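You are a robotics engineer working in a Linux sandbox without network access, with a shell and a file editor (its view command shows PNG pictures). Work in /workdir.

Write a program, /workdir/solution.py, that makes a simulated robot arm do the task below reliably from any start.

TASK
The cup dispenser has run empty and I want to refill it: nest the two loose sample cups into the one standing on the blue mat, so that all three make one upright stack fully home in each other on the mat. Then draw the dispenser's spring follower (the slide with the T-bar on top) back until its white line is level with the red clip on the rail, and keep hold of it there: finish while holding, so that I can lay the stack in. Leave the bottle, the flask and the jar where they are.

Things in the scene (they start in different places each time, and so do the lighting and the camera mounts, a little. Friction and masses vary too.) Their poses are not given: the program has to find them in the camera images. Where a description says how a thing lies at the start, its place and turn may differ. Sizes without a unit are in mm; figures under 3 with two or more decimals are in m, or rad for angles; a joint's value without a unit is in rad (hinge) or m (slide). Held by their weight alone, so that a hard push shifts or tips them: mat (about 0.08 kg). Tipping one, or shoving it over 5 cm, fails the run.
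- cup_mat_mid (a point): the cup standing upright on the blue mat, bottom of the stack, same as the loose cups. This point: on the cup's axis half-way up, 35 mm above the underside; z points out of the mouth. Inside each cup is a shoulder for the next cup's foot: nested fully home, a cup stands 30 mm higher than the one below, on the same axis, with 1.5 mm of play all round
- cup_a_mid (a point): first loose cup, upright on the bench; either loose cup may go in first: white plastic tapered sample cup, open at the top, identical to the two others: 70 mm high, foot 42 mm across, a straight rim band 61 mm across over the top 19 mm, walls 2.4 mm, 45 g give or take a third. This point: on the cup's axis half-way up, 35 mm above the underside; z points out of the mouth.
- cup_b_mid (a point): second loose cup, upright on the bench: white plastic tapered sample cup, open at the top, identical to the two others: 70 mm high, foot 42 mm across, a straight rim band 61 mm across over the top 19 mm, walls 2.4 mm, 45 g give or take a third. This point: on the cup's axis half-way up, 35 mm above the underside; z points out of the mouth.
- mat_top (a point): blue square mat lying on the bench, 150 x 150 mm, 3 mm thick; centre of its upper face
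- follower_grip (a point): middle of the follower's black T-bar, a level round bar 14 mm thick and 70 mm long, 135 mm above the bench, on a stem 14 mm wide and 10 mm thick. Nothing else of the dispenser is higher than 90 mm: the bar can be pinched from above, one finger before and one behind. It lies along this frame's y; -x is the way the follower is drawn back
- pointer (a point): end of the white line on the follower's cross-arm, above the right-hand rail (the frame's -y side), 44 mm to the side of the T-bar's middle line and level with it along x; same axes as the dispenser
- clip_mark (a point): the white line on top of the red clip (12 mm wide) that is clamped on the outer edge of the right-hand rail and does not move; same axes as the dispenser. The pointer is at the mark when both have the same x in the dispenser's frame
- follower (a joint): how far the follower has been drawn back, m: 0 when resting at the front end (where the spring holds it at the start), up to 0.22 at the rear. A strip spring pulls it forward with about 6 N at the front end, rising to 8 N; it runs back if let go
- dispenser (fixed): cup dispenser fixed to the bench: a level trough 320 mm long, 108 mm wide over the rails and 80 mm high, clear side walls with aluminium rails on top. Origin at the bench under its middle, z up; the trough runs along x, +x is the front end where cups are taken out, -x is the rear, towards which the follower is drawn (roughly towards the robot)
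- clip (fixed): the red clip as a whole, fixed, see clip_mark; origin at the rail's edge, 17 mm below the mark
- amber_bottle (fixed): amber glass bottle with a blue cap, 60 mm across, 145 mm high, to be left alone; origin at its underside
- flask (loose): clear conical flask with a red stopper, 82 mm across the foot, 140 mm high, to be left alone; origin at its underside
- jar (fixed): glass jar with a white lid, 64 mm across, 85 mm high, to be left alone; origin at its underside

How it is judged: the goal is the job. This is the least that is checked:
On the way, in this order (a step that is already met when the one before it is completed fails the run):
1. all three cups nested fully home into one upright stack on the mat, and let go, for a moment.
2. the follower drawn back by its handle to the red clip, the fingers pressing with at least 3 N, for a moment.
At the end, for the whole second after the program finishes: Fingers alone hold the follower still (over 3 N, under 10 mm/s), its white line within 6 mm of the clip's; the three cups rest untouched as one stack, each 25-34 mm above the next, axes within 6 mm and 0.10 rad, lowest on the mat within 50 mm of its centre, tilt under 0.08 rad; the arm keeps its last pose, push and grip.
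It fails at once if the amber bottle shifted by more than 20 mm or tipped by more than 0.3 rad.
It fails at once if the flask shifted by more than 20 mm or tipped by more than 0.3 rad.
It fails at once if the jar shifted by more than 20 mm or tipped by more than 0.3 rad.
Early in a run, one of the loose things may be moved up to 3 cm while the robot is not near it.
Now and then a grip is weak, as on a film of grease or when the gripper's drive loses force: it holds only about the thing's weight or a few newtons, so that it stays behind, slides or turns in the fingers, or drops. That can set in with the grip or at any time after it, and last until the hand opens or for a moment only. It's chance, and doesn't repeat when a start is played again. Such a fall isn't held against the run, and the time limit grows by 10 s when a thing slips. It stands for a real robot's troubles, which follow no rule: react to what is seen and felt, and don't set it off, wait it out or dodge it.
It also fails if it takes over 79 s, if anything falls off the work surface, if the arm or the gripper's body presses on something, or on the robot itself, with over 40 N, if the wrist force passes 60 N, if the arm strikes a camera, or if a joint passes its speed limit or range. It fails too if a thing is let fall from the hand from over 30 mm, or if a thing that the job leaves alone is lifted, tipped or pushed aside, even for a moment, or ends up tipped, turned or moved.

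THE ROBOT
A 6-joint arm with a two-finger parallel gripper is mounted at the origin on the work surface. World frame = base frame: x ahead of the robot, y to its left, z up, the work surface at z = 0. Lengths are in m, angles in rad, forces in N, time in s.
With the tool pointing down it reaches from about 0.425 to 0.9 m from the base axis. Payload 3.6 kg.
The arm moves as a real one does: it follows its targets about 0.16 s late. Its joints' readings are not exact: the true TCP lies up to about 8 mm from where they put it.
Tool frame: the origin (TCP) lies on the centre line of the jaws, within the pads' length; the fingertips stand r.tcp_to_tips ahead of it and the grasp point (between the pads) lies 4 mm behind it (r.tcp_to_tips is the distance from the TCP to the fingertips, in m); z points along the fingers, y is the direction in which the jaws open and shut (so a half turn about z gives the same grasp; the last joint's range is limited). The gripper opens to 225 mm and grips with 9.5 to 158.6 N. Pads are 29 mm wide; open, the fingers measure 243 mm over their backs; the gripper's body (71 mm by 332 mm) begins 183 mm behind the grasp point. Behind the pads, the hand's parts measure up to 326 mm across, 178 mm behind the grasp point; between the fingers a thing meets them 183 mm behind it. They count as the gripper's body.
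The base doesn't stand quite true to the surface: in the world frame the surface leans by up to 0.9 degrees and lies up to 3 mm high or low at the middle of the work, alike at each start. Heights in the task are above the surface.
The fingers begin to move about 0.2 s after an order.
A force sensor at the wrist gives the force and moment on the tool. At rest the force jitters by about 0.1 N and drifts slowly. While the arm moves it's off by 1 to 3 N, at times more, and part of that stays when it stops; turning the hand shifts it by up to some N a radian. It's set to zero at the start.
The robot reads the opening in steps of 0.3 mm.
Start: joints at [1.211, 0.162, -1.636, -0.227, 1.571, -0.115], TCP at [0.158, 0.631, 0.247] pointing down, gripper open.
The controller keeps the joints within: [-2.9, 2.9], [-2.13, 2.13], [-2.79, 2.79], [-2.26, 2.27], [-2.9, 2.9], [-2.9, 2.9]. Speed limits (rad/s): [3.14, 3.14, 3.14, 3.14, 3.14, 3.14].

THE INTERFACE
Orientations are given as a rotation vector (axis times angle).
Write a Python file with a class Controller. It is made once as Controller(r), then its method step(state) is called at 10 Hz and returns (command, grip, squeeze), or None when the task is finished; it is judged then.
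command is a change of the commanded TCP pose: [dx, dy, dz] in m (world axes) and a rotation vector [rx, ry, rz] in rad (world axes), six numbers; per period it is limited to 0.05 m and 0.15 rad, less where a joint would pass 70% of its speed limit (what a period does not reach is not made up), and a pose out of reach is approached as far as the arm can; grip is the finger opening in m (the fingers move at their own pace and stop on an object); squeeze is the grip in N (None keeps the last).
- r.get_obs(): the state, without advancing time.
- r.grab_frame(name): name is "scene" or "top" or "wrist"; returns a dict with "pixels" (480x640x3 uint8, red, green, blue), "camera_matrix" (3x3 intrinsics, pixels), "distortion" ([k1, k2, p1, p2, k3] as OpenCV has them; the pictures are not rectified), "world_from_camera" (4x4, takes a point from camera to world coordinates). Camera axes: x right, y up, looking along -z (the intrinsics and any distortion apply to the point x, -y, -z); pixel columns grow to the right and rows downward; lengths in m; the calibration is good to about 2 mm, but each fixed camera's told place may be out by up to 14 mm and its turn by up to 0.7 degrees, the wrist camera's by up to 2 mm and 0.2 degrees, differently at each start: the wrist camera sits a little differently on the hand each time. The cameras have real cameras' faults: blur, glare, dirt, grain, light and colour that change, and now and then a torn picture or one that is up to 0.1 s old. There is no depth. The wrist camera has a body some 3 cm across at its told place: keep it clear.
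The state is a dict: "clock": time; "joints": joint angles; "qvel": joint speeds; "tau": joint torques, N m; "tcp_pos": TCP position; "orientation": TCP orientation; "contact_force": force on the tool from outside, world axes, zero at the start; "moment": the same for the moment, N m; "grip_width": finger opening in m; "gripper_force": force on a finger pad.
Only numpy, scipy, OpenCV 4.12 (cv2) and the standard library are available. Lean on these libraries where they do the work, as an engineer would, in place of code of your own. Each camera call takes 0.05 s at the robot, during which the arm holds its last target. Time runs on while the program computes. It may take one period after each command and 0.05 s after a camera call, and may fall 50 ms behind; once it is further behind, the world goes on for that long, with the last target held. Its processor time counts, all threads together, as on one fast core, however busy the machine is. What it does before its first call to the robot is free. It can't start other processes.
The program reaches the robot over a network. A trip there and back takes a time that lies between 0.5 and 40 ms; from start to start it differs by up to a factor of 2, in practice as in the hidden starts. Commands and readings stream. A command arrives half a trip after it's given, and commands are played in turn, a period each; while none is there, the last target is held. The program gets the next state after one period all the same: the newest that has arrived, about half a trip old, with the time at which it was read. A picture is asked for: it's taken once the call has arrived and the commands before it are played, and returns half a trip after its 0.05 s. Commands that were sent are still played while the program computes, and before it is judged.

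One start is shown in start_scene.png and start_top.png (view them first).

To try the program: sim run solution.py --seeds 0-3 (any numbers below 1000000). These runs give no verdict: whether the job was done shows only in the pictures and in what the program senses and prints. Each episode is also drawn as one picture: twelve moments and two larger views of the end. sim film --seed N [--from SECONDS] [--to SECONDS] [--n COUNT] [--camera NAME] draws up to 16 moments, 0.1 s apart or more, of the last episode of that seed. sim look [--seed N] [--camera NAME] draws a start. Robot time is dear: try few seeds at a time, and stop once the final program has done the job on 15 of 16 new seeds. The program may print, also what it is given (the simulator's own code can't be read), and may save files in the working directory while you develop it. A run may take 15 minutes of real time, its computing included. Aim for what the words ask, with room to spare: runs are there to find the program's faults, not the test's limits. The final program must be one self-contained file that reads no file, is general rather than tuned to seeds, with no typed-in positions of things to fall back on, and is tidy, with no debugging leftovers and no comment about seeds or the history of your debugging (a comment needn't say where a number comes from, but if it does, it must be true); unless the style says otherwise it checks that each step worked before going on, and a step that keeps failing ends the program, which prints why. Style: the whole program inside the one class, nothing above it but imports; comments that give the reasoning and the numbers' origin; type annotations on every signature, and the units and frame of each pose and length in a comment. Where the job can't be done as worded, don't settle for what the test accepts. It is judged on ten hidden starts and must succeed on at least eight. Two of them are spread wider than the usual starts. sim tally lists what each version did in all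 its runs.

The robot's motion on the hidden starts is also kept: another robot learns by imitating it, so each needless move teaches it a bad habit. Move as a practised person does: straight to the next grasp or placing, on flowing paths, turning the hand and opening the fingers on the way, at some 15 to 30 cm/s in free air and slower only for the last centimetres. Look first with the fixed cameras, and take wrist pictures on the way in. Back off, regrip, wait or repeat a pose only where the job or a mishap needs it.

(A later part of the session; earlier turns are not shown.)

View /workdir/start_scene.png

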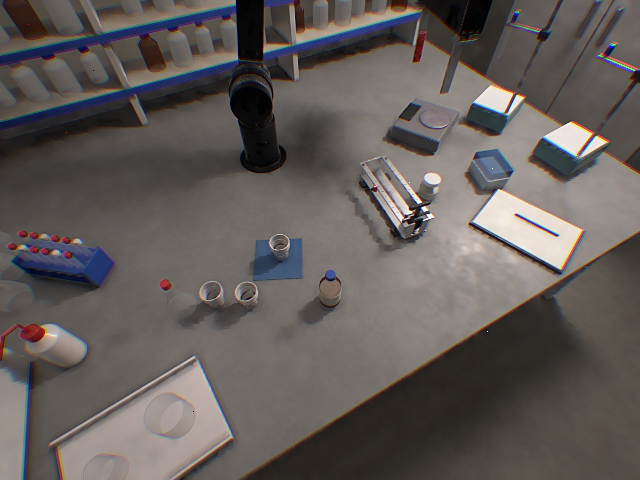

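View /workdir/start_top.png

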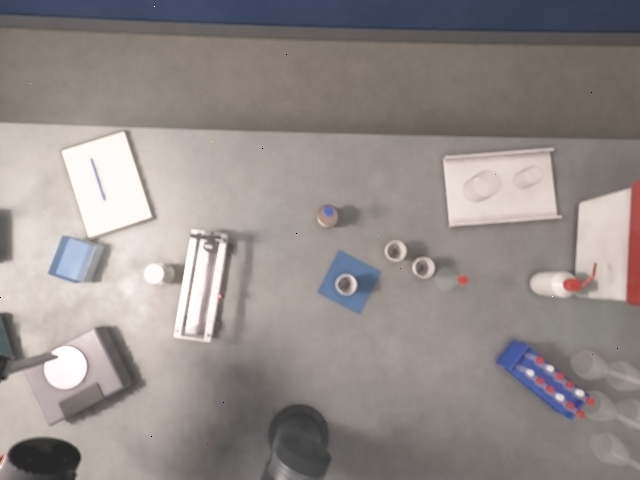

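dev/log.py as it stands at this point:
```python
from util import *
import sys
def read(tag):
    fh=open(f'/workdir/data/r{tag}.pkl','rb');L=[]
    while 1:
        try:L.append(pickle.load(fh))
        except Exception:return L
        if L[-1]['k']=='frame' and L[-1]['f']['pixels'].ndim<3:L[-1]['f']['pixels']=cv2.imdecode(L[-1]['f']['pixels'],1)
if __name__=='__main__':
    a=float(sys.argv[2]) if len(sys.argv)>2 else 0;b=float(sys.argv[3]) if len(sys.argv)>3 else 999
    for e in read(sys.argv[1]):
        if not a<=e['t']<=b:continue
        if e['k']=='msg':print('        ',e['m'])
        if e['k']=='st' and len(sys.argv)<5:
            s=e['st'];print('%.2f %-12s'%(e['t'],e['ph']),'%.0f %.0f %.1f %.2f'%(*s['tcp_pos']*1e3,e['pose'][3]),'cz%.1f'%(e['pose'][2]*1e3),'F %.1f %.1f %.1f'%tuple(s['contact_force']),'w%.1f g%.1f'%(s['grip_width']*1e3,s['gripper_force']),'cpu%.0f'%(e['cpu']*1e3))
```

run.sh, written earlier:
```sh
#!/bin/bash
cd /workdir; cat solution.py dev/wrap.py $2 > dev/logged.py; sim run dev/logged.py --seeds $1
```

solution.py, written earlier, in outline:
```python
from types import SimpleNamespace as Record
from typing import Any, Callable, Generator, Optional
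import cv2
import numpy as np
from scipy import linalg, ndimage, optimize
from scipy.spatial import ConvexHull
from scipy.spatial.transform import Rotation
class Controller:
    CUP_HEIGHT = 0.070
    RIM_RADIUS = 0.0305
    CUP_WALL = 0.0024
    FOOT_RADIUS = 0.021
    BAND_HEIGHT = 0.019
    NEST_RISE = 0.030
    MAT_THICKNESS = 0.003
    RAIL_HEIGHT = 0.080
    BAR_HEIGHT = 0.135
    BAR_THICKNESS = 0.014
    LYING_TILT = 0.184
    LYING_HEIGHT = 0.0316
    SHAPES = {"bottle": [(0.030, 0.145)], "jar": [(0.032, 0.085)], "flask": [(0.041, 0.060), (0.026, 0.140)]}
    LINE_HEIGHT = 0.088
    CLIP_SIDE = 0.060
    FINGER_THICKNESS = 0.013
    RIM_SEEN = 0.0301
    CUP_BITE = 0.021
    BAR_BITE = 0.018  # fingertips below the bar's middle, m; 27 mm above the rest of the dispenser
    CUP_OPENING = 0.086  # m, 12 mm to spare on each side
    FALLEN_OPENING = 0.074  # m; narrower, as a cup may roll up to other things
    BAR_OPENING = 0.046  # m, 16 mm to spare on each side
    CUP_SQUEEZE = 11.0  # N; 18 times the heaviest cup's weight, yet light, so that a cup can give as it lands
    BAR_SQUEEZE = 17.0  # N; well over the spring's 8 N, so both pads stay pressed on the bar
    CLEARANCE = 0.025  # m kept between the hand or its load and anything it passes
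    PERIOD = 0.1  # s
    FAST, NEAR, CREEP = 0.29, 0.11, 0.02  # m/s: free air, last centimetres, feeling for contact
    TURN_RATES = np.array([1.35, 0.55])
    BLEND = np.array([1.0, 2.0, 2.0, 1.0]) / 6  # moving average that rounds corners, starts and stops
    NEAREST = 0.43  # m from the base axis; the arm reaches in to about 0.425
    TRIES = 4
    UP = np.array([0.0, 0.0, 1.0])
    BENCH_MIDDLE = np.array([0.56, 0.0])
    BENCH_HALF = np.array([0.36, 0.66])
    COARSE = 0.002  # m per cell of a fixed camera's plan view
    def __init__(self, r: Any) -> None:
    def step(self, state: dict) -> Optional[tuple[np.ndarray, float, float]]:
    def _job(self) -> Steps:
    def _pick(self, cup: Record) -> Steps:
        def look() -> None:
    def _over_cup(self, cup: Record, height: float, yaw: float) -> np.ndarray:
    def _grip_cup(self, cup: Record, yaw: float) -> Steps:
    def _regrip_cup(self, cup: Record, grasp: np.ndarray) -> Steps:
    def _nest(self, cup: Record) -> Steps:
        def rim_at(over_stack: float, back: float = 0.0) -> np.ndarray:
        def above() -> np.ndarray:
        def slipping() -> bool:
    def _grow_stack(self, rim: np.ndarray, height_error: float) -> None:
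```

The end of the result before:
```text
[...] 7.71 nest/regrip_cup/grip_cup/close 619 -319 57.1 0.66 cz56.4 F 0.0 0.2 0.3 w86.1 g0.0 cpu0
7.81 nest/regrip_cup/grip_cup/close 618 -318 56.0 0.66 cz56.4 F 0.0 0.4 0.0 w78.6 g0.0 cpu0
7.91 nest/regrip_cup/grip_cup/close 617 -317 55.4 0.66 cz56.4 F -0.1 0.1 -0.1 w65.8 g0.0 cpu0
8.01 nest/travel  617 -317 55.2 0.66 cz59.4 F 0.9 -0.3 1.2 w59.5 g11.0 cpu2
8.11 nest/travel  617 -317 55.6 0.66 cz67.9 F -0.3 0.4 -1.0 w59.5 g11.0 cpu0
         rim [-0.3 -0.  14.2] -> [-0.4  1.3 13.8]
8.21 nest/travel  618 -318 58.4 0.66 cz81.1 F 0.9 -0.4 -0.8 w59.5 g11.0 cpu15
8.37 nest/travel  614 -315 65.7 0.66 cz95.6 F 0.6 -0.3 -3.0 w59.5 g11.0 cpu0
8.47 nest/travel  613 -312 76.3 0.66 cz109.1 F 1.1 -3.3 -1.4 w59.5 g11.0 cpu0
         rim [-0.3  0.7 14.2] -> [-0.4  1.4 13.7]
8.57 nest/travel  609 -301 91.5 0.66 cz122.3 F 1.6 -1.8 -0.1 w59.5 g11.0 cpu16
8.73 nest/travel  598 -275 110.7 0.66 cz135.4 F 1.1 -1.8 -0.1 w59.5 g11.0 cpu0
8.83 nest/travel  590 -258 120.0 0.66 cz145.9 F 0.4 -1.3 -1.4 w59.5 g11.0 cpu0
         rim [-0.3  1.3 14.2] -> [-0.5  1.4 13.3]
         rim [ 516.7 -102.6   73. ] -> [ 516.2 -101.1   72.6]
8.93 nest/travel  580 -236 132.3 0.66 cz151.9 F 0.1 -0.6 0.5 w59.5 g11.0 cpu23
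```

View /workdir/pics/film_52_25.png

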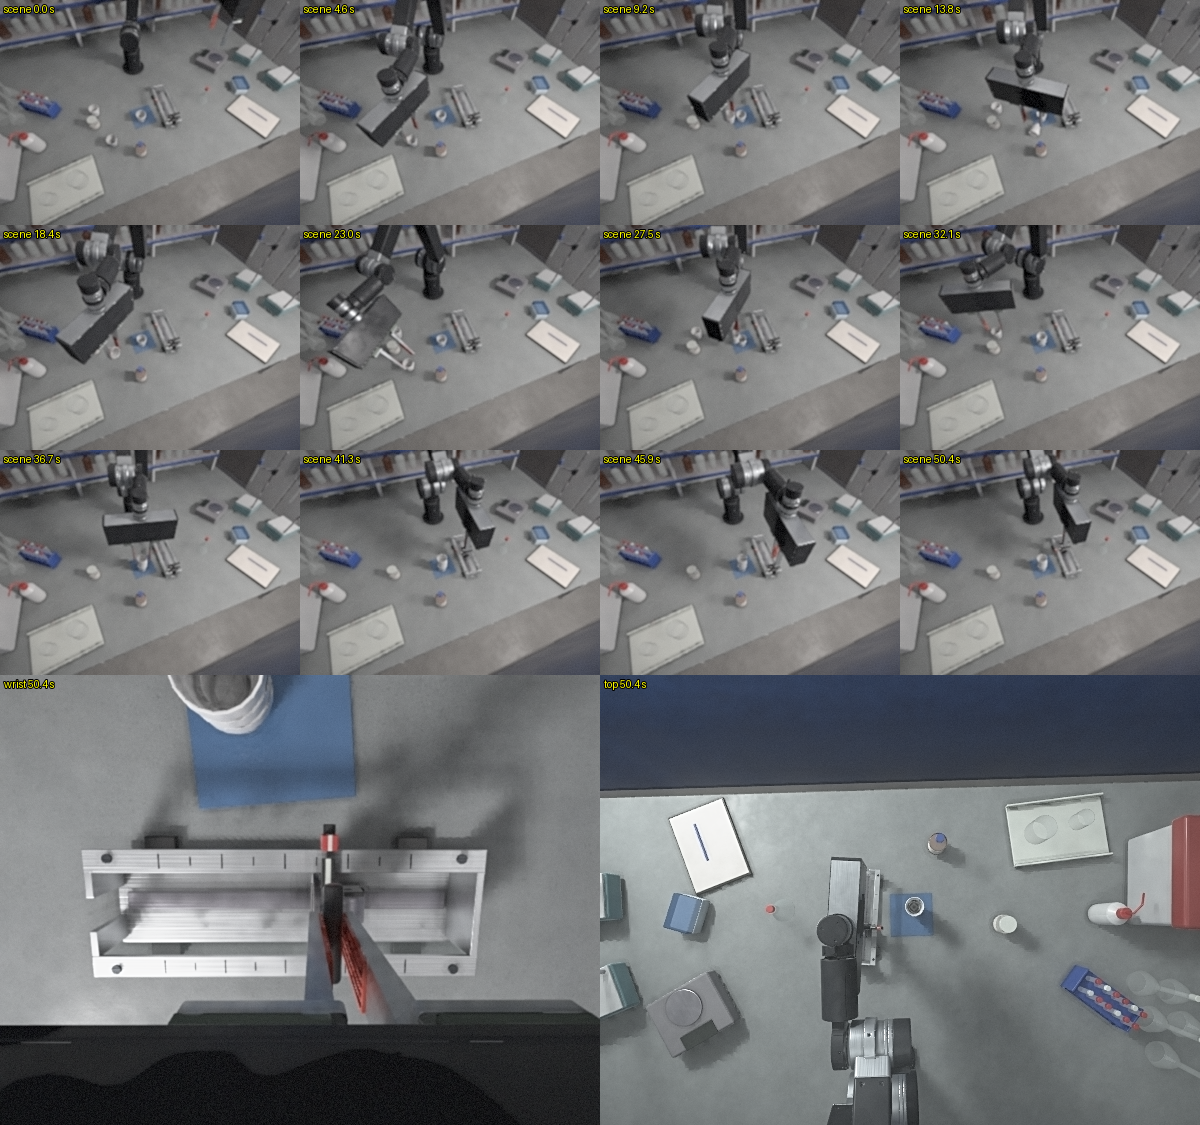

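```bash
cd /workdir/dev && cat > mat.py <<'E'
from log import *
import glob,os,re,sys
sys.path.insert(0,'/workdir')
from solution import Controller
fs=sorted(glob.glob('/workdir/data/r4*.pkl'),key=os.path.getmtime)
for f in fs:
    L=read(f[-9:-4]);F={e['name']:e['f'] for e in L[:6] if e['k']=='frame'}
    class R:
        tcp_to_tips=.009
        def grab_frame(s,n): return F[n]
    c=Controller(R());c._survey()
    p=c._picture('top')
    # cup in the top camera alone
    e=c._edges(*c._plan(p,c.stack.pos,0.073,(0.1,0.1),0.002))
    sc=np.maximum(-c._ring(e,16.2),0)*np.maximum(c._ring(e,10),0);cup=c.stack.pos[:2]+c._best_cell(sc[30:-30,30:-30])*0.002
    b=c._colours(*c._plan(p,c.stack.pos,0.003,(0.25,0.25),0.002))[1]>0.1
    n,lab,st,_=cv2.connectedComponentsWithStats(b.astype(np.uint8));k=1+st[1:,4].argmax()
    (cy,cx),sz,_=cv2.minAreaRect(np.argwhere(lab==k).astype(np.float32))
    mat=c.stack.pos[:2]+(np.array([cy,cx])-125)*0.002
    S=[e['st']['tcp_pos'] for e in L if e['k']=='st' and e['ph']=='nest/open']
    print(f[-9:-4],'offset %.0f'%(np.linalg.norm(cup-mat)*1e3),np.round(np.array(sz)*2),'survey vs release',[round(np.linalg.norm(s[:2]-c.stack.pos[:2])*1e3) for s in S[:1]+S[-1:]])
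E
python3 mat.py
```

```text
48313 offset 13 [149. 150.] survey vs release [3, 5]
48593 offset 11 [150. 151.] survey vs release [13, 13]
45826 offset 30 [148. 149.] survey vs release [12, 13]
47383 offset 29 [154. 153.] survey vs release [6, 6]
45556 offset 20 [149. 148.] survey vs release [5, 3]
47516 offset 30 [151. 151.] survey vs release [7, 5]
46979 offset 12 [147. 147.] survey vs release [10, 11]
45051 offset 19 [149. 148.] survey vs release [6, 9]
49331 offset 15 [151. 152.] survey vs release [12, 22]
49145 offset 34 [149. 148.] survey vs release [14, 17]
46214 offset 19 [138.  84.] survey vs release [23, 23]
49698 offset 9 [152. 151.] survey vs release [2, 2]
47504 offset 17 [147. 148.] survey vs release [11, 13]
49372 offset 21 [151. 153.] survey vs release [4, 2]
48967 offset 11 [150. 152.] survey vs release [17, 20]
47138 offset 23 [153. 153.] survey vs release [3, 5]
49322 offset 17 [150. 150.] survey vs release [6, 7]
46467 offset 35 [153. 153.] survey vs release [7, 10]
48259 offset 27 [146. 147.] survey vs release [10, 8]
49211 offset 27 [150. 150.] survey vs release [16, 18]
49728 offset 1 [152. 154.] survey vs release [4, 2]
49131 offset 21 [151. 151.] survey vs release [5, 7]
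45906 offset 31 [150. 149.] survey vs release [11, 11]
48111 offset 13 [152. 151.] survey vs release [8, 9]
47804 offset 27 [152. 151.] survey vs release [6, 5]
46486 offset 29 [149. 150.] survey vs release [15, 18]
```

```bash
cd /workdir && sim run solution.py --seeds 100-107
```

```text
seed 100: ran (23.6 s, 0.13 s of it while the program computed)
  peaks (forces smoothed over 0.04 s; joint_speed as a share of its limit): {'wrist_N': 25.96, 'joint_speed': 0.5}
  printed:
    Done: the cups are stacked and the follower is held at the clip.
seed 101: ran (23.87 s, 0.26 s of it while the program computed)
  peaks (forces smoothed over 0.04 s; joint_speed as a share of its limit): {'wrist_N': 23.02, 'joint_speed': 0.52}
  printed:
    Done: the cups are stacked and the follower is held at the clip.
seed 102: ran (21.65 s, 0.12 s of it while the program computed)
  peaks (forces smoothed over 0.04 s; joint_speed as a share of its limit): {'wrist_N': 25.64, 'joint_speed': 0.54}
  printed:
    Done: the cups are stacked and the follower is held at the clip.
seed 103: ran (24.04 s, 0.23 s of it while the program computed)
  peaks (forces smoothed over 0.04 s; joint_speed as a share of its limit): {'wrist_N': 21.68, 'joint_speed': 0.57}
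  printed:
    Done: the cups are stacked and the follower is held at the clip.
seed 104: stopped at 79.00 s: out of time (79.0 s, 0.29 s of it while the program computed)
  peaks (forces smoothed over 0.04 s; joint_speed as a share of its limit): {'wrist_N': 23.76, 'joint_speed': 0.49}
  printed:
    Trying again: the two white lines cannot be brought level.
    Trying again: the two white lines cannot be brought level.
    Trying again: the two white lines cannot be brought level.
seed 105: ran (22.2 s, 0.18 s of it while the program computed)
  peaks (forces smoothed over 0.04 s; joint_speed as a share of its limit): {'wrist_N': 22.49, 'joint_speed': 0.53}
  printed:
    Done: the cups are stacked and the follower is held at the clip.
seed 106: ran (22.69 s, 0.2 s of it while the program computed)
  peaks (forces smoothed over 0.04 s; joint_speed as a share of its limit): {'wrist_N': 24.3, 'joint_speed': 0.5}
  printed:
    Done: the cups are stacked and the follower is held at the clip.
seed 107: ran (22.62 s, 0.17 s of it while the program computed)
  peaks (forces smoothed over 0.04 s; joint_speed as a share of its limit): {'wrist_N': 22.99, 'joint_speed': 0.52}
  printed:
    Done: the cups are stacked and the follower is held at the clip.
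seed 100 drawn, picture: /workdir/pics/film_60_100.png
seed 101 drawn, picture: /workdir/pics/film_60_101.png
seed 102 drawn, picture: /workdir/pics/film_60_102.png
seed 103 drawn, picture: /workdir/pics/film_60_103.png
seed 104 drawn, picture: /workdir/pics/film_60_104.png
seed 105 drawn, picture: /workdir/pics/film_60_105.png
seed 106 drawn, picture: /workdir/pics/film_60_106.png
seed 107 drawn, picture: /workdir/pics/film_60_107.png
8 run
```

View /workdir/pics/film_60_104.png

```bash
cd /workdir && cat > dev/stop.py <<'E'

_B4=Controller
class Controller(_B4):
    def step(s,st):
        return None if st['clock']>27 else _B4.step(s,st)
E
dev/run.sh 104 dev/stop.py
```

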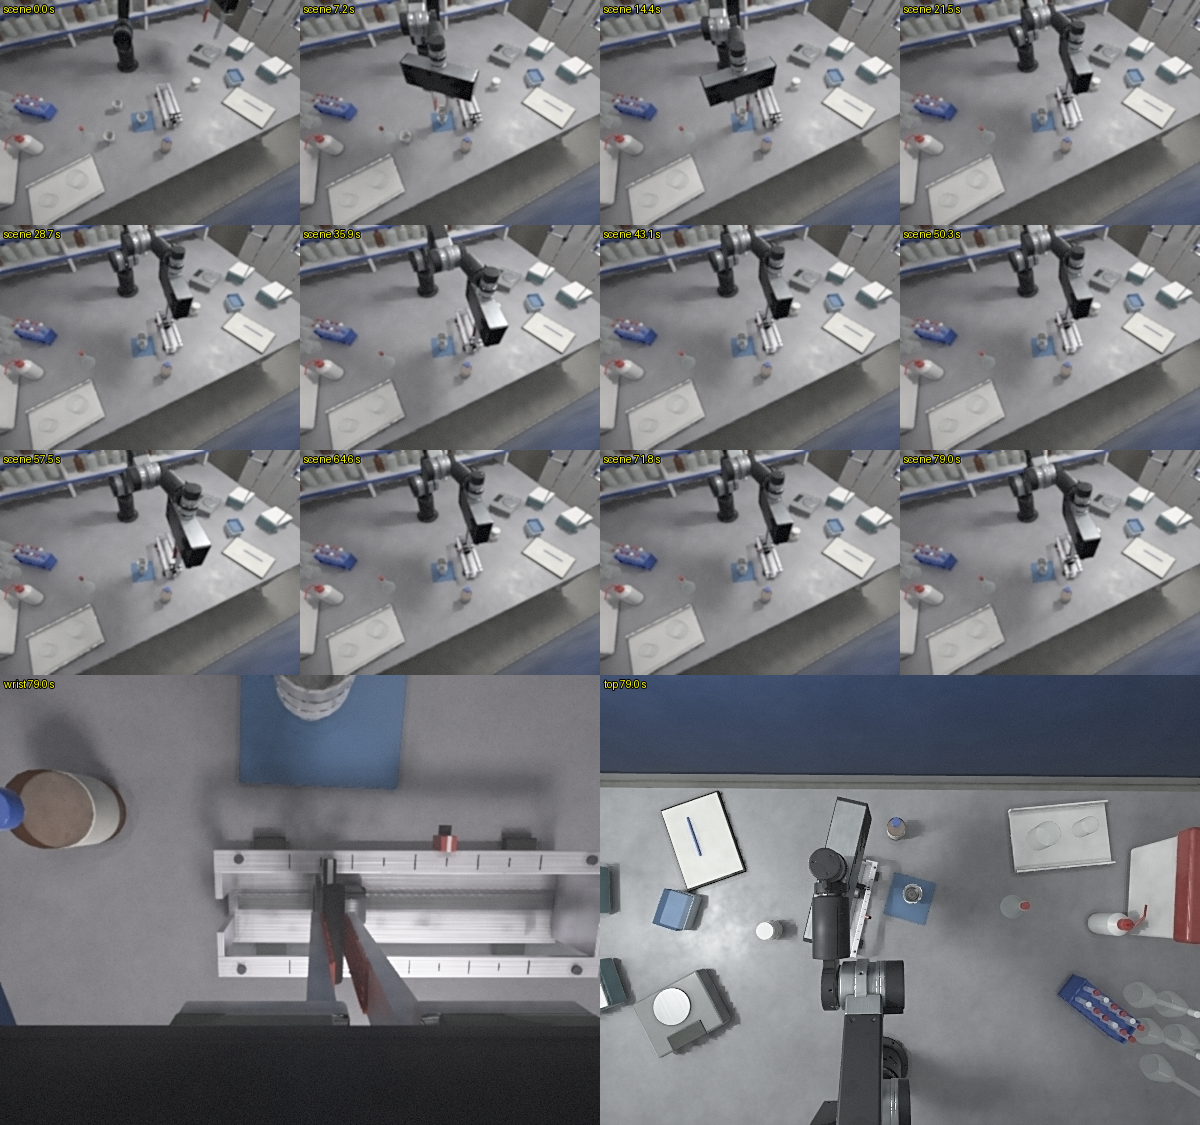

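```text
seed 104: ran (28.47 s, 0.29 s of it while the program computed)
  peaks (forces smoothed over 0.04 s; joint_speed as a share of its limit): {'wrist_N': 23.76, 'joint_speed': 0.49}
  printed:
    tag 49123
seed 104 drawn, picture: /workdir/pics/film_61_104.png
1 run
```

```bash
cd /workdir/dev && python3 log.py 49123 17 25 | cut -c1-260; cat fr.py; python3 fr.py 49123 21.5 22.6
```

View /workdir/pics/o.png

```text
17.07 take_bar/lower 656 75 174.1 -1.79 cz150.5 F -1.5 0.7 -1.5 w46.0 g0.0 cpu3
17.17 take_bar/lower 662 75 170.2 -1.79 cz139.9 F 1.2 0.2 3.4 w46.0 g0.0 cpu2
17.27 take_bar/close 664 75 161.1 -1.79 cz131.4 F 0.6 0.1 0.9 w46.0 g0.0 cpu0
17.37 take_bar/close 663 75 148.8 -1.79 cz126.5 F 0.1 -0.4 0.2 w46.0 g0.0 cpu0
17.47 take_bar/close 662 75 138.2 -1.79 cz125.0 F -0.4 0.1 -0.6 w46.0 g0.0 cpu0
17.57 take_bar/close 662 75 130.9 -1.79 cz125.0 F -0.3 0.3 -1.2 w46.0 g0.0 cpu0
17.67 take_bar/close 662 75 127.2 -1.79 cz125.0 F -0.5 0.2 -0.8 w46.0 g0.0 cpu0
17.77 take_bar/close 662 75 126.1 -1.79 cz125.0 F -0.6 0.1 0.2 w39.5 g0.0 cpu0
17.87 take_bar/close 662 75 125.9 -1.79 cz125.0 F -0.7 -0.0 0.7 w26.9 g0.0 cpu2
17.97 take_bar/close 662 75 125.9 -1.79 cz125.0 F 4.7 -1.8 -2.4 w13.7 g8.4 cpu0
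18.07 draw         662 75 125.9 -1.79 cz125.0 F 5.5 -1.5 -2.3 w13.7 g17.0 cpu1
18.17 draw         662 75 125.9 -1.79 cz125.0 F 5.2 -1.8 -2.5 w13.7 g17.0 cpu0
18.27 draw         662 75 125.8 -1.79 cz125.0 F 4.9 -1.6 4.7 w13.7 g17.0 cpu0
18.37 draw         662 75 125.7 -1.79 cz125.1 F 6.6 -2.2 22.5 w13.7 g17.0 cpu0
18.47 draw         659 76 125.6 -1.79 cz125.3 F 7.2 -3.1 23.0 w13.7 g17.0 cpu0
18.57 draw         653 78 125.5 -1.79 cz125.6 F 7.5 -3.2 21.1 w13.7 g17.0 cpu0
18.67 draw         643 80 125.4 -1.79 cz126.0 F 8.5 -2.1 18.5 w13.7 g17.0 cpu0
18.77 draw         629 83 125.3 -1.79 cz126.3 F 6.9 -1.6 15.3 w13.7 g17.0 cpu0
18.87 draw         614 86 125.1 -1.79 cz126.5 F 7.9 -0.2 11.7 w13.7 g17.0 cpu0
18.97 draw         598 90 124.9 -1.79 cz126.7 F 8.6 1.5 6.6 w13.7 g17.0 cpu0
19.07 draw         582 93 124.8 -1.79 cz126.8 F 8.2 2.6 2.4 w13.7 g17.0 cpu0
         disp False namespace(clip=array([0.49402218, 0.05093131]), yaw=-0.2168502916097641, sightings=2, reach=np.float64(0.1605))
19.17 draw         566 97 124.6 -1.79 cz126.9 F 8.7 4.2 0.0 w13.7 g17.0 cpu35
19.33 draw         544 102 124.3 -1.79 cz126.9 F 9.9 5.9 -3.1 w13.7 g17.0 cpu0
19.43 draw         534 104 124.2 -1.79 cz126.9 F 10.0 6.9 -4.9 w13.7 g17.0 cpu0
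19.53 draw         524 106 124.1 -1.79 cz126.9 F 9.3 7.4 -6.1 w13.7 g17.0 cpu0
19.63 draw         516 108 124.0 -1.79 cz126.8 F 9.6 7.9 -6.4 w13.7 g17.0 cpu0
19.73 draw         511 109 123.9 -1.79 cz126.8 F 8.9 7.2 -6.3 w13.7 g17.0 cpu0
19.83 draw         508 110 123.9 -1.79 cz126.8 F 9.4 6.5 -5.9 w13.7 g17.0 cpu2
19.93 draw         507 110 123.9 -1.79 cz126.8 F 9.4 6.4 -6.1 w13.7 g17.0 cpu0
         disp False namespace(clip=array([0.49412059, 0.04937593]), yaw=-0.2168502916097641, sightings=2, reach=np.float64(0.1605))
20.03 draw         507 110 123.9 -1.79 cz126.8 F 9.7 6.2 -5.8 w13.7 g17.0 cpu24
         disp False namespace(clip=array([0.49404143, 0.04950111]), yaw=-0.2168502916097641, sightings=2, reach=np.float64(0.1605))
20.20 draw         507 110 123.8 -1.79 cz126.8 F 9.8 6.2 -5.9 w13.7 g17.0 cpu45
         disp False namespace(clip=array([0.49412834, 0.04952721]), yaw=-0.2168502916097641, sightings=2, reach=np.float64(0.1605))
20.36 draw         507 110 123.9 -1.79 cz126.8 F 9.7 6.1 -6.0 w13.7 g17.0 cpu38
         disp False namespace(clip=array([0.49402848, 0.04955518]), yaw=-0.2168502916097641, sightings=2, reach=np.float64(0.1605))
20.52 draw         507 110 123.9 -1.79 cz126.8 F 9.6 6.4 -5.8 w13.7 g17.0 cpu49
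         disp False namespace(clip=array([0.49409341, 0.04950916]), yaw=-0.2168502916097641, sightings=2, reach=np.float64(0.1605))
20.69 draw         507 110 123.8 -1.79 cz126.8 F 9.8 6.2 -5.9 w13.7 g17.0 cpu33
         disp False namespace(clip=array([0.49409223, 0.04956109]), yaw=-0.2168502916097641, sightings=2, reach=np.float64(0.1605))
20.86 draw         507 110 123.9 -1.79 cz126.8 F 9.6 6.4 -5.8 w13.7 g17.0 cpu26
         disp False namespace(clip=array([0.49406236, 0.04947603]), yaw=-0.2168502916097641, sightings=2, reach=np.float64(0.1605))
21.02 draw         507 110 123.8 -1.79 cz126.8 F 9.7 6.3 -6.0 w13.7 g17.0 cpu30
         disp False namespace(clip=array([0.49407297, 0.04952015]), yaw=-0.2168502916097641, sightings=2, reach=np.float64(0.1605))
21.18 draw         507 110 123.9 -1.79 cz126.8 F 9.7 6.3 -6.0 w13.7 g17.0 cpu27
         disp False namespace(clip=array([0.49406939, 0.04951803]), yaw=-0.2168502916097641, sightings=2, reach=np.float64(0.1605))
21.35 draw         507 110 123.9 -1.79 cz126.8 F 9.6 6.5 -5.7 w13.7 g17.0 cpu32
         disp False namespace(clip=array([0.49407233, 0.04955227]), yaw=-0.2168502916097641, sightings=2, reach=np.float64(0.1605))
21.52 draw         507 110 123.9 -1.79 cz126.8 F 9.6 6.3 -6.0 w13.7 g17.0 cpu38
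         disp False namespace(clip=array([0.49409891, 0.04948982]), yaw=-0.2168502916097641, sightings=2, reach=np.float64(0.1605))
21.68 draw         507 110 123.8 -1.79 cz126.8 F 9.8 6.4 -5.8 w13.7 g17.0 cpu27
         disp False namespace(clip=array([0.49407105, 0.04953871]), yaw=-0.2168502916097641, sightings=2, reach=np.float64(0.1605))
21.85 draw         507 110 123.8 -1.79 cz126.8 F 9.7 6.4 -5.9 w13.7 g17.0 cpu50
         disp False namespace(clip=array([0.49404943, 0.04953844]), yaw=-0.2168502916097641, sightings=2, reach=np.float64(0.1605))
22.02 draw         507 110 123.9 -1.79 cz126.8 F 9.8 6.4 -5.8 w13.7 g17.0 cpu36
         disp False namespace(clip=array([0.49407054, 0.04949518]), yaw=-0.2168502916097641, sightings=2, reach=np.float64(0.1605))
22.18 draw         507 110 123.9 -1.79 cz126.8 F 9.9 6.4 -5.8 w13.7 g17.0 cpu38
         disp False namespace(clip=array([0.49406602, 0.04952362]), yaw=-0.2168502916097641, sightings=2, reach=np.float64(0.1605))
22.35 draw         507 110 123.9 -1.79 cz126.8 F 9.7 6.3 -5.8 w13.7 g17.0 cpu17
         disp False namespace(clip=array([0.49404303, 0.04955229]), yaw=-0.2168502916097641, sightings=2, reach=np.float64(0.1605))
22.52 draw         507 110 123.9 -1.79 cz126.8 F 9.8 6.2 -5.7 w13.7 g17.0 cpu36
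         disp False namespace(clip=array([0.49404696, 0.04947852]), yaw=-0.2168502916097641, sightings=2, reach=np.float64(0.1605))
22.68 draw         507 110 123.9 -1.79 cz126.8 F 9.7 6.5 -5.8 w13.7 g17.0 cpu31
         disp False namespace(clip=array([0.49406501, 0.04949413]), yaw=-0.2168502916097641, sightings=2, reach=np.float64(0.1605))
22.85 draw         507 110 123.9 -1.79 cz126.8 F 9.8 6.4 -5.7 w13.7 g17.0 cpu27
         disp False namespace(clip=array([0.49410338, 0.04953549]), yaw=-0.2168502916097641, sightings=2, reach=np.float64(0.1605))
23.01 draw         507 110 123.9 -1.79 cz126.8 F 9.8 6.4 -5.8 w13.7 g17.0 cpu34
         disp False namespace(clip=array([0.49406177, 0.04954644]), yaw=-0.2168502916097641, sightings=2, reach=np.float64(0.1605))
23.18 draw         507 110 123.9 -1.79 cz126.8 F 9.7 6.2 -5.8 w13.7 g17.0 cpu36
         disp False namespace(clip=array([0.4940862 , 0.04949783]), yaw=-0.2168502916097641, sightings=2, reach=np.float64(0.1605))
23.34 draw         507 110 123.9 -1.79 cz126.8 F 9.5 6.2 -5.7 w13.7 g17.0 cpu28
         disp False namespace(clip=array([0.49406171, 0.04952806]), yaw=-0.2168502916097641, sightings=2, reach=np.float64(0.1605))
23.51 draw         507 110 123.9 -1.79 cz126.8 F 9.7 6.3 -5.7 w13.7 g17.0 cpu32
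         disp False namespace(clip=array([0.49407803, 0.04954019]), yaw=-0.2168502916097641, sightings=2, reach=np.float64(0.1605))
23.68 draw         507 110 123.8 -1.79 cz126.8 F 9.9 6.4 -5.9 w13.7 g17.0 cpu29
         disp False namespace(clip=array([0.49406612, 0.04951673]), yaw=-0.2168502916097641, sightings=2, reach=np.float64(0.1605))
23.83 draw         507 110 123.9 -1.79 cz126.8 F 9.7 6.4 -5.8 w13.7 g17.0 cpu38
         disp False namespace(clip=array([0.49406016, 0.04951186]), yaw=-0.2168502916097641, sightings=2, reach=np.float64(0.1605))
24.00 draw         507 110 123.8 -1.79 cz126.8 F 9.8 6.3 -5.8 w13.7 g17.0 cpu37
         disp False namespace(clip=array([0.49407318, 0.04946517]), yaw=-0.2168502916097641, sightings=2, reach=np.float64(0.1605))
24.17 draw         507 110 123.8 -1.79 cz126.8 F 9.6 6.5 -5.8 w13.7 g17.0 cpu32
         disp False namespace(clip=array([0.49406393, 0.04950516]), yaw=-0.2168502916097641, sightings=2, reach=np.float64(0.1605))
24.33 draw         507 110 123.9 -1.79 cz126.8 F 9.8 6.5 -5.8 w13.7 g17.0 cpu52
         disp False namespace(clip=array([0.49407522, 0.04950348]), yaw=-0.2168502916097641, sightings=2, reach=np.float64(0.1605))
24.50 draw         507 110 123.9 -1.79 cz126.8 F 9.8 6.5 -5.7 w13.7 g17.0 cpu43
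         disp False namespace(clip=array([0.49406768, 0.0495042 ]), yaw=-0.2168502916097641, sightings=2, reach=np.float64(0.1605))
24.67 draw         507 110 123.9 -1.79 cz126.8 F 9.8 6.2 -5.8 w13.7 g17.0 cpu27
         disp False namespace(clip=array([0.49403321, 0.04951147]), yaw=-0.2168502916097641, sightings=2, reach=np.float64(0.1605))
24.83 draw         507 110 123.8 -1.79 cz126.8 F 9.7 6.2 -5.8 w13.7 g17.0 cpu20
         disp False namespace(clip=array([0.49407944, 0.04945016]), yaw=-0.2168502916097641, sightings=2, reach=np.float64(0.1605))
25.00 draw         507 110 123.9 -1.79 cz126.8 F 9.8 6.5 -5.9 w13.7 g17.0 cpu35
from log import *
L=read(sys.argv[1]);a,b=float(sys.argv[2]),float(sys.argv[3]);l=[]
for e in L:
    if e['k']=='frame' and a<=e['t']<=b:
        im=e['f']['pixels'][...,::-1].copy();cv2.putText(im,'%.2f'%e['t'],(220,30),0,.7,(0,255,0),2)
        l.append(cv2.resize(im[100:360,200:520],None,fx=1.5,fy=1.5,interpolation=cv2.INTER_CUBIC) if len(sys.argv)>4 else im)
cv2.imwrite('pics/o.png',tile(l[:16],4 if len(sys.argv)>4 else 3))
```

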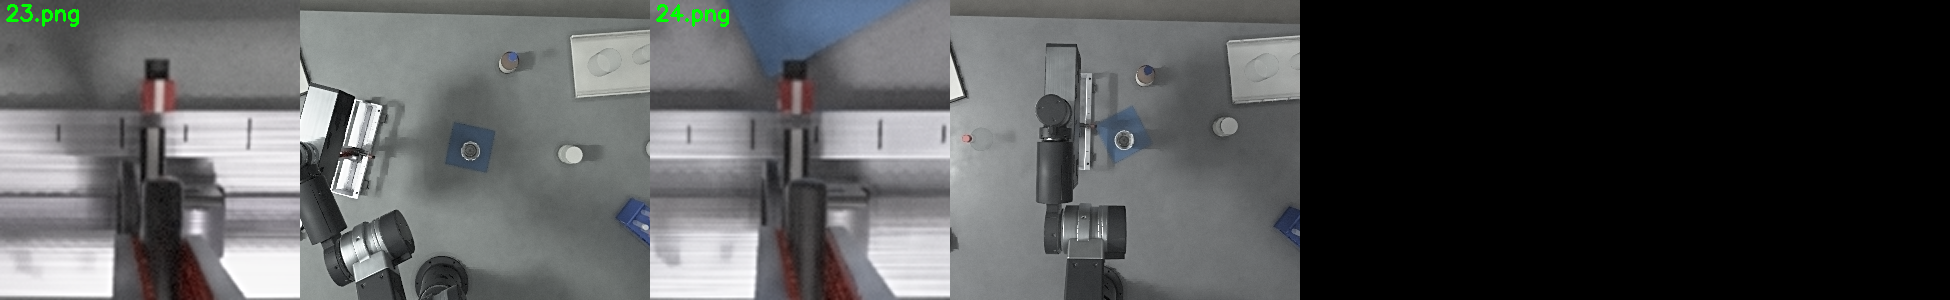

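```bash
cd /workdir && cat > dev/ptr.py <<'E'
from log import *
import glob,os,sys
sys.path.insert(0,'/workdir')
from solution import Controller
from types import SimpleNamespace as namespace
from numpy import array
from scipy import ndimage
fs=sorted(glob.glob('/workdir/data/r4*.pkl'),key=os.path.getmtime)
out=[];cases=[]
for f in fs:
    L=read(f[-9:-4]);idx=[i for i,e in enumerate(L) if e['k']=='msg' and e['m'].startswith('disp')]
    if not idx: continue
    i=idx[-1];u=eval(L[i]['m'].split(' ',2)[2]);fr=L[i-1]['f'];st=[e for e in L[:i] if e['k']=='st'][-1]
    tb=[e for e in L if e['k']=='st' and e['ph']=='take_bar/close']
    if not tb: continue
    bench=tb[-1]['pose'][2]-0.135+0.018-0.008
    class R:
        tcp_to_tips=.008
        def grab_frame(s,n): return fr
    c=Controller(R());c.dispenser=u;p=c._picture('wrist')
    v,_=c._plan(p,c._on_trough(0,-0.04),bench+.088,(0.03,0.035),0.00025,u.yaw)
    v=np.ascontiguousarray(v.transpose(1,0,2)[...,::-1]).astype(np.uint8)
    for y in(-.033,-.043): cv2.line(v,(0,int(140+(y+.04)/.00025)),(40,int(140+(y+.04)/.00025)),(0,255,0))
    w,_=c._plan(p,c._on_trough(0,-0.038),bench+.088,(0.035,0.005),0.0005,u.yaw)
    sh=np.log(ndimage.gaussian_filter1d(w[...,1].mean(1),1.5)+10);sc=sh-np.maximum(np.roll(sh,8),np.roll(sh,-8))
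    cv2.putText(v,'%s %.2f'%(f[-9:-4],sc.max()),(5,20),0,.6,(0,255,0),2);out.append(v)
cv2.imwrite('/workdir/pics/o.png',tile(out,7))
E
python3 dev/ptr.py
```

View /workdir/pics/o.png

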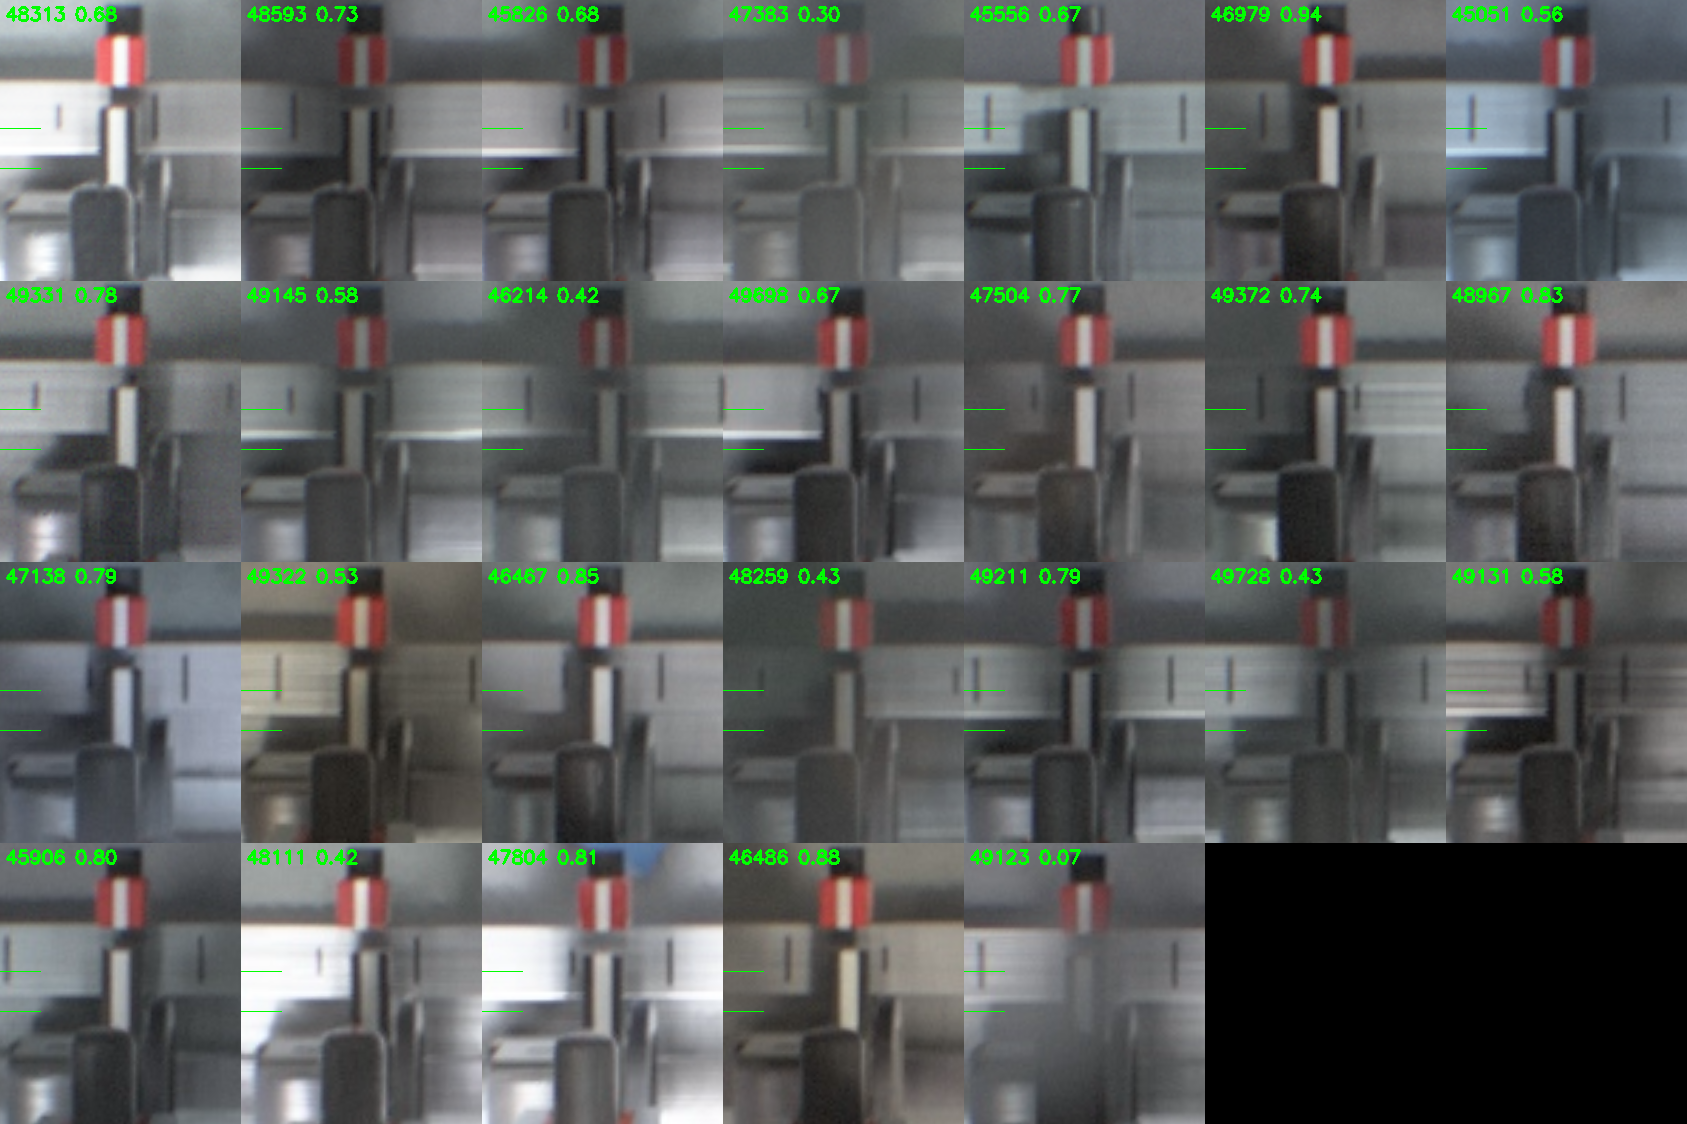

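```bash
cd /workdir && cat > dev/gap.py <<'E'
from log import *
import glob,os,sys,re
from types import SimpleNamespace as namespace
from numpy import array
fs=sorted(glob.glob('/workdir/data/r4*.pkl'),key=os.path.getmtime)
for f in fs:
    L=read(f[-9:-4]);D=[(e['t'],e['m'].split()[1],eval(e['m'].split(' ',2)[2])) for e in L if e['k']=='msg' and e['m'].startswith('disp')]
    if not D: continue
    ys=[0]
    for e in L:
        if e['k']=='msg' and e['m'].startswith('rim') and 'None' not in e['m']:
            g,o=[np.array([float(x) for x in a.split()]) for a in re.findall(r'\[(.*?)\]',e['m'])]
            if abs(g[0])<20: ys.append(-o[1])
    b=np.median(ys);u=D[-1][2];al=np.array([np.cos(u.yaw),np.sin(u.yaw)])
    tb=[e for e in L if e['k']=='st' and e['ph']=='take_bar/lower'][-1]['t']
    pre=[d for d in D if d[0]<tb]
    tcp=[e for e in L if e['k']=='st'][-1]['st']['tcp_pos'][:2]
    print(f[-9:-4],'bias %.1f'%b,'gap %.1f'%(getattr(u,'gap',np.nan)*1e3),'hand+fresh clip %.1f'%((tcp-u.clip)@al*1e3-b),'hand+old clip %.1f'%((tcp-pre[-1][2].clip)@al*1e3-b),'approach',''.join(d[1][0] for d in pre),[round(d[2].reach*1e3) for d in pre])
E
python3 dev/gap.py
```

```text
48313 bias 0.0 gap -0.5 hand+fresh clip -1.0 hand+old clip -2.0 approach FFFTFT [142, 142, 142, 146, 146, 145]
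48593 bias -0.2 gap -0.5 hand+fresh clip -0.7 hand+old clip -0.7 approach FFFTT [160, 160, 160, 170, 170]
45826 bias -0.2 gap -1.5 hand+fresh clip -1.5 hand+old clip -1.2 approach FFFTT [148, 148, 148, 151, 153]
47383 bias 0.5 gap 0.5 hand+fresh clip 0.7 hand+old clip 2.0 approach FFFTT [146, 146, 146, 154, 154]
45556 bias -1.2 gap -1.5 hand+fresh clip -1.8 hand+old clip -1.0 approach FFFTT [154, 154, 154, 164, 164]
46979 bias 0.5 gap 1.0 hand+fresh clip 0.6 hand+old clip 0.6 approach FFTTTTTTTT [166, 166, 171, 171, 171, 171, 171, 171, 171, 171]
45051 bias -0.6 gap 0.0 hand+fresh clip -0.4 hand+old clip 0.4 approach FFTT [158, 158, 164, 164]
49331 bias 0.5 gap 1.5 hand+fresh clip 1.3 hand+old clip 1.7 approach FTTT [130, 140, 140, 140]
49145 bias -0.2 gap -2.0 hand+fresh clip -1.8 hand+old clip 0.6 approach FFTTTT [140, 140, 147, 147, 147, 147]
46214 bias 1.1 gap 1.0 hand+fresh clip 1.2 hand+old clip 1.4 approach FFTT [160, 160, 168, 168]
49698 bias -1.6 gap -0.5 hand+fresh clip -0.8 hand+old clip -0.5 approach FFTTT [150, 150, 156, 156, 156]
47504 bias 0.9 gap 0.0 hand+fresh clip 0.2 hand+old clip 0.6 approach FFTT [146, 146, 150, 150]
49372 bias 1.2 gap 0.0 hand+fresh clip -0.1 hand+old clip -0.2 approach FFTT [164, 164, 170, 170]
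48967 bias 0.5 gap -0.5 hand+fresh clip -1.1 hand+old clip -1.0 approach TTTT [154, 153, 152, 152]
47138 bias -2.0 gap 0.5 hand+fresh clip -0.2 hand+old clip -0.2 approach FTT [142, 154, 154]
49322 bias -0.1 gap -0.5 hand+fresh clip -1.3 hand+old clip -0.6 approach FFTTT [160, 160, 166, 166, 166]
46467 bias -0.1 gap 0.0 hand+fresh clip -0.5 hand+old clip -0.6 approach FTTT [138, 152, 152, 152]
48259 bias 0.2 gap 0.0 hand+fresh clip 0.2 hand+old clip 1.0 approach FTTT [132, 142, 142, 142]
49211 bias -0.1 gap -1.0 hand+fresh clip -1.3 hand+old clip -1.0 approach FFTTT [156, 156, 160, 160, 160]
49728 bias -1.1 gap 2.5 hand+fresh clip 2.6 hand+old clip 3.5 approach FFTTT [154, 154, 164, 164, 164]
49131 bias 0.4 gap 0.0 hand+fresh clip -0.5 hand+old clip 0.6 approach FTTTTT [158, 172, 153, 153, 153, 153]
45906 bias 0.2 gap 0.0 hand+fresh clip -0.1 hand+old clip 0.1 approach FFTTT [156, 156, 158, 158, 158]
48111 bias 0.2 gap 2.5 hand+fresh clip 2.2 hand+old clip 3.6 approach FFTTT [142, 142, 153, 153, 153]
47804 bias -1.3 gap 0.0 hand+fresh clip -0.5 hand+old clip 0.8 approach FFTT [150, 150, 156, 156]
46486 bias -1.4 gap 1.5 hand+fresh clip 0.7 hand+old clip 0.5 approach FFFTTTTTTTT [162, 162, 162, 173, 173, 173, 173, 173, 173, 173, 173]
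49123 bias -0.2 gap nan hand+fresh clip -0.5 hand+old clip -0.4 approach FFTT [152, 152, 160, 160]
```

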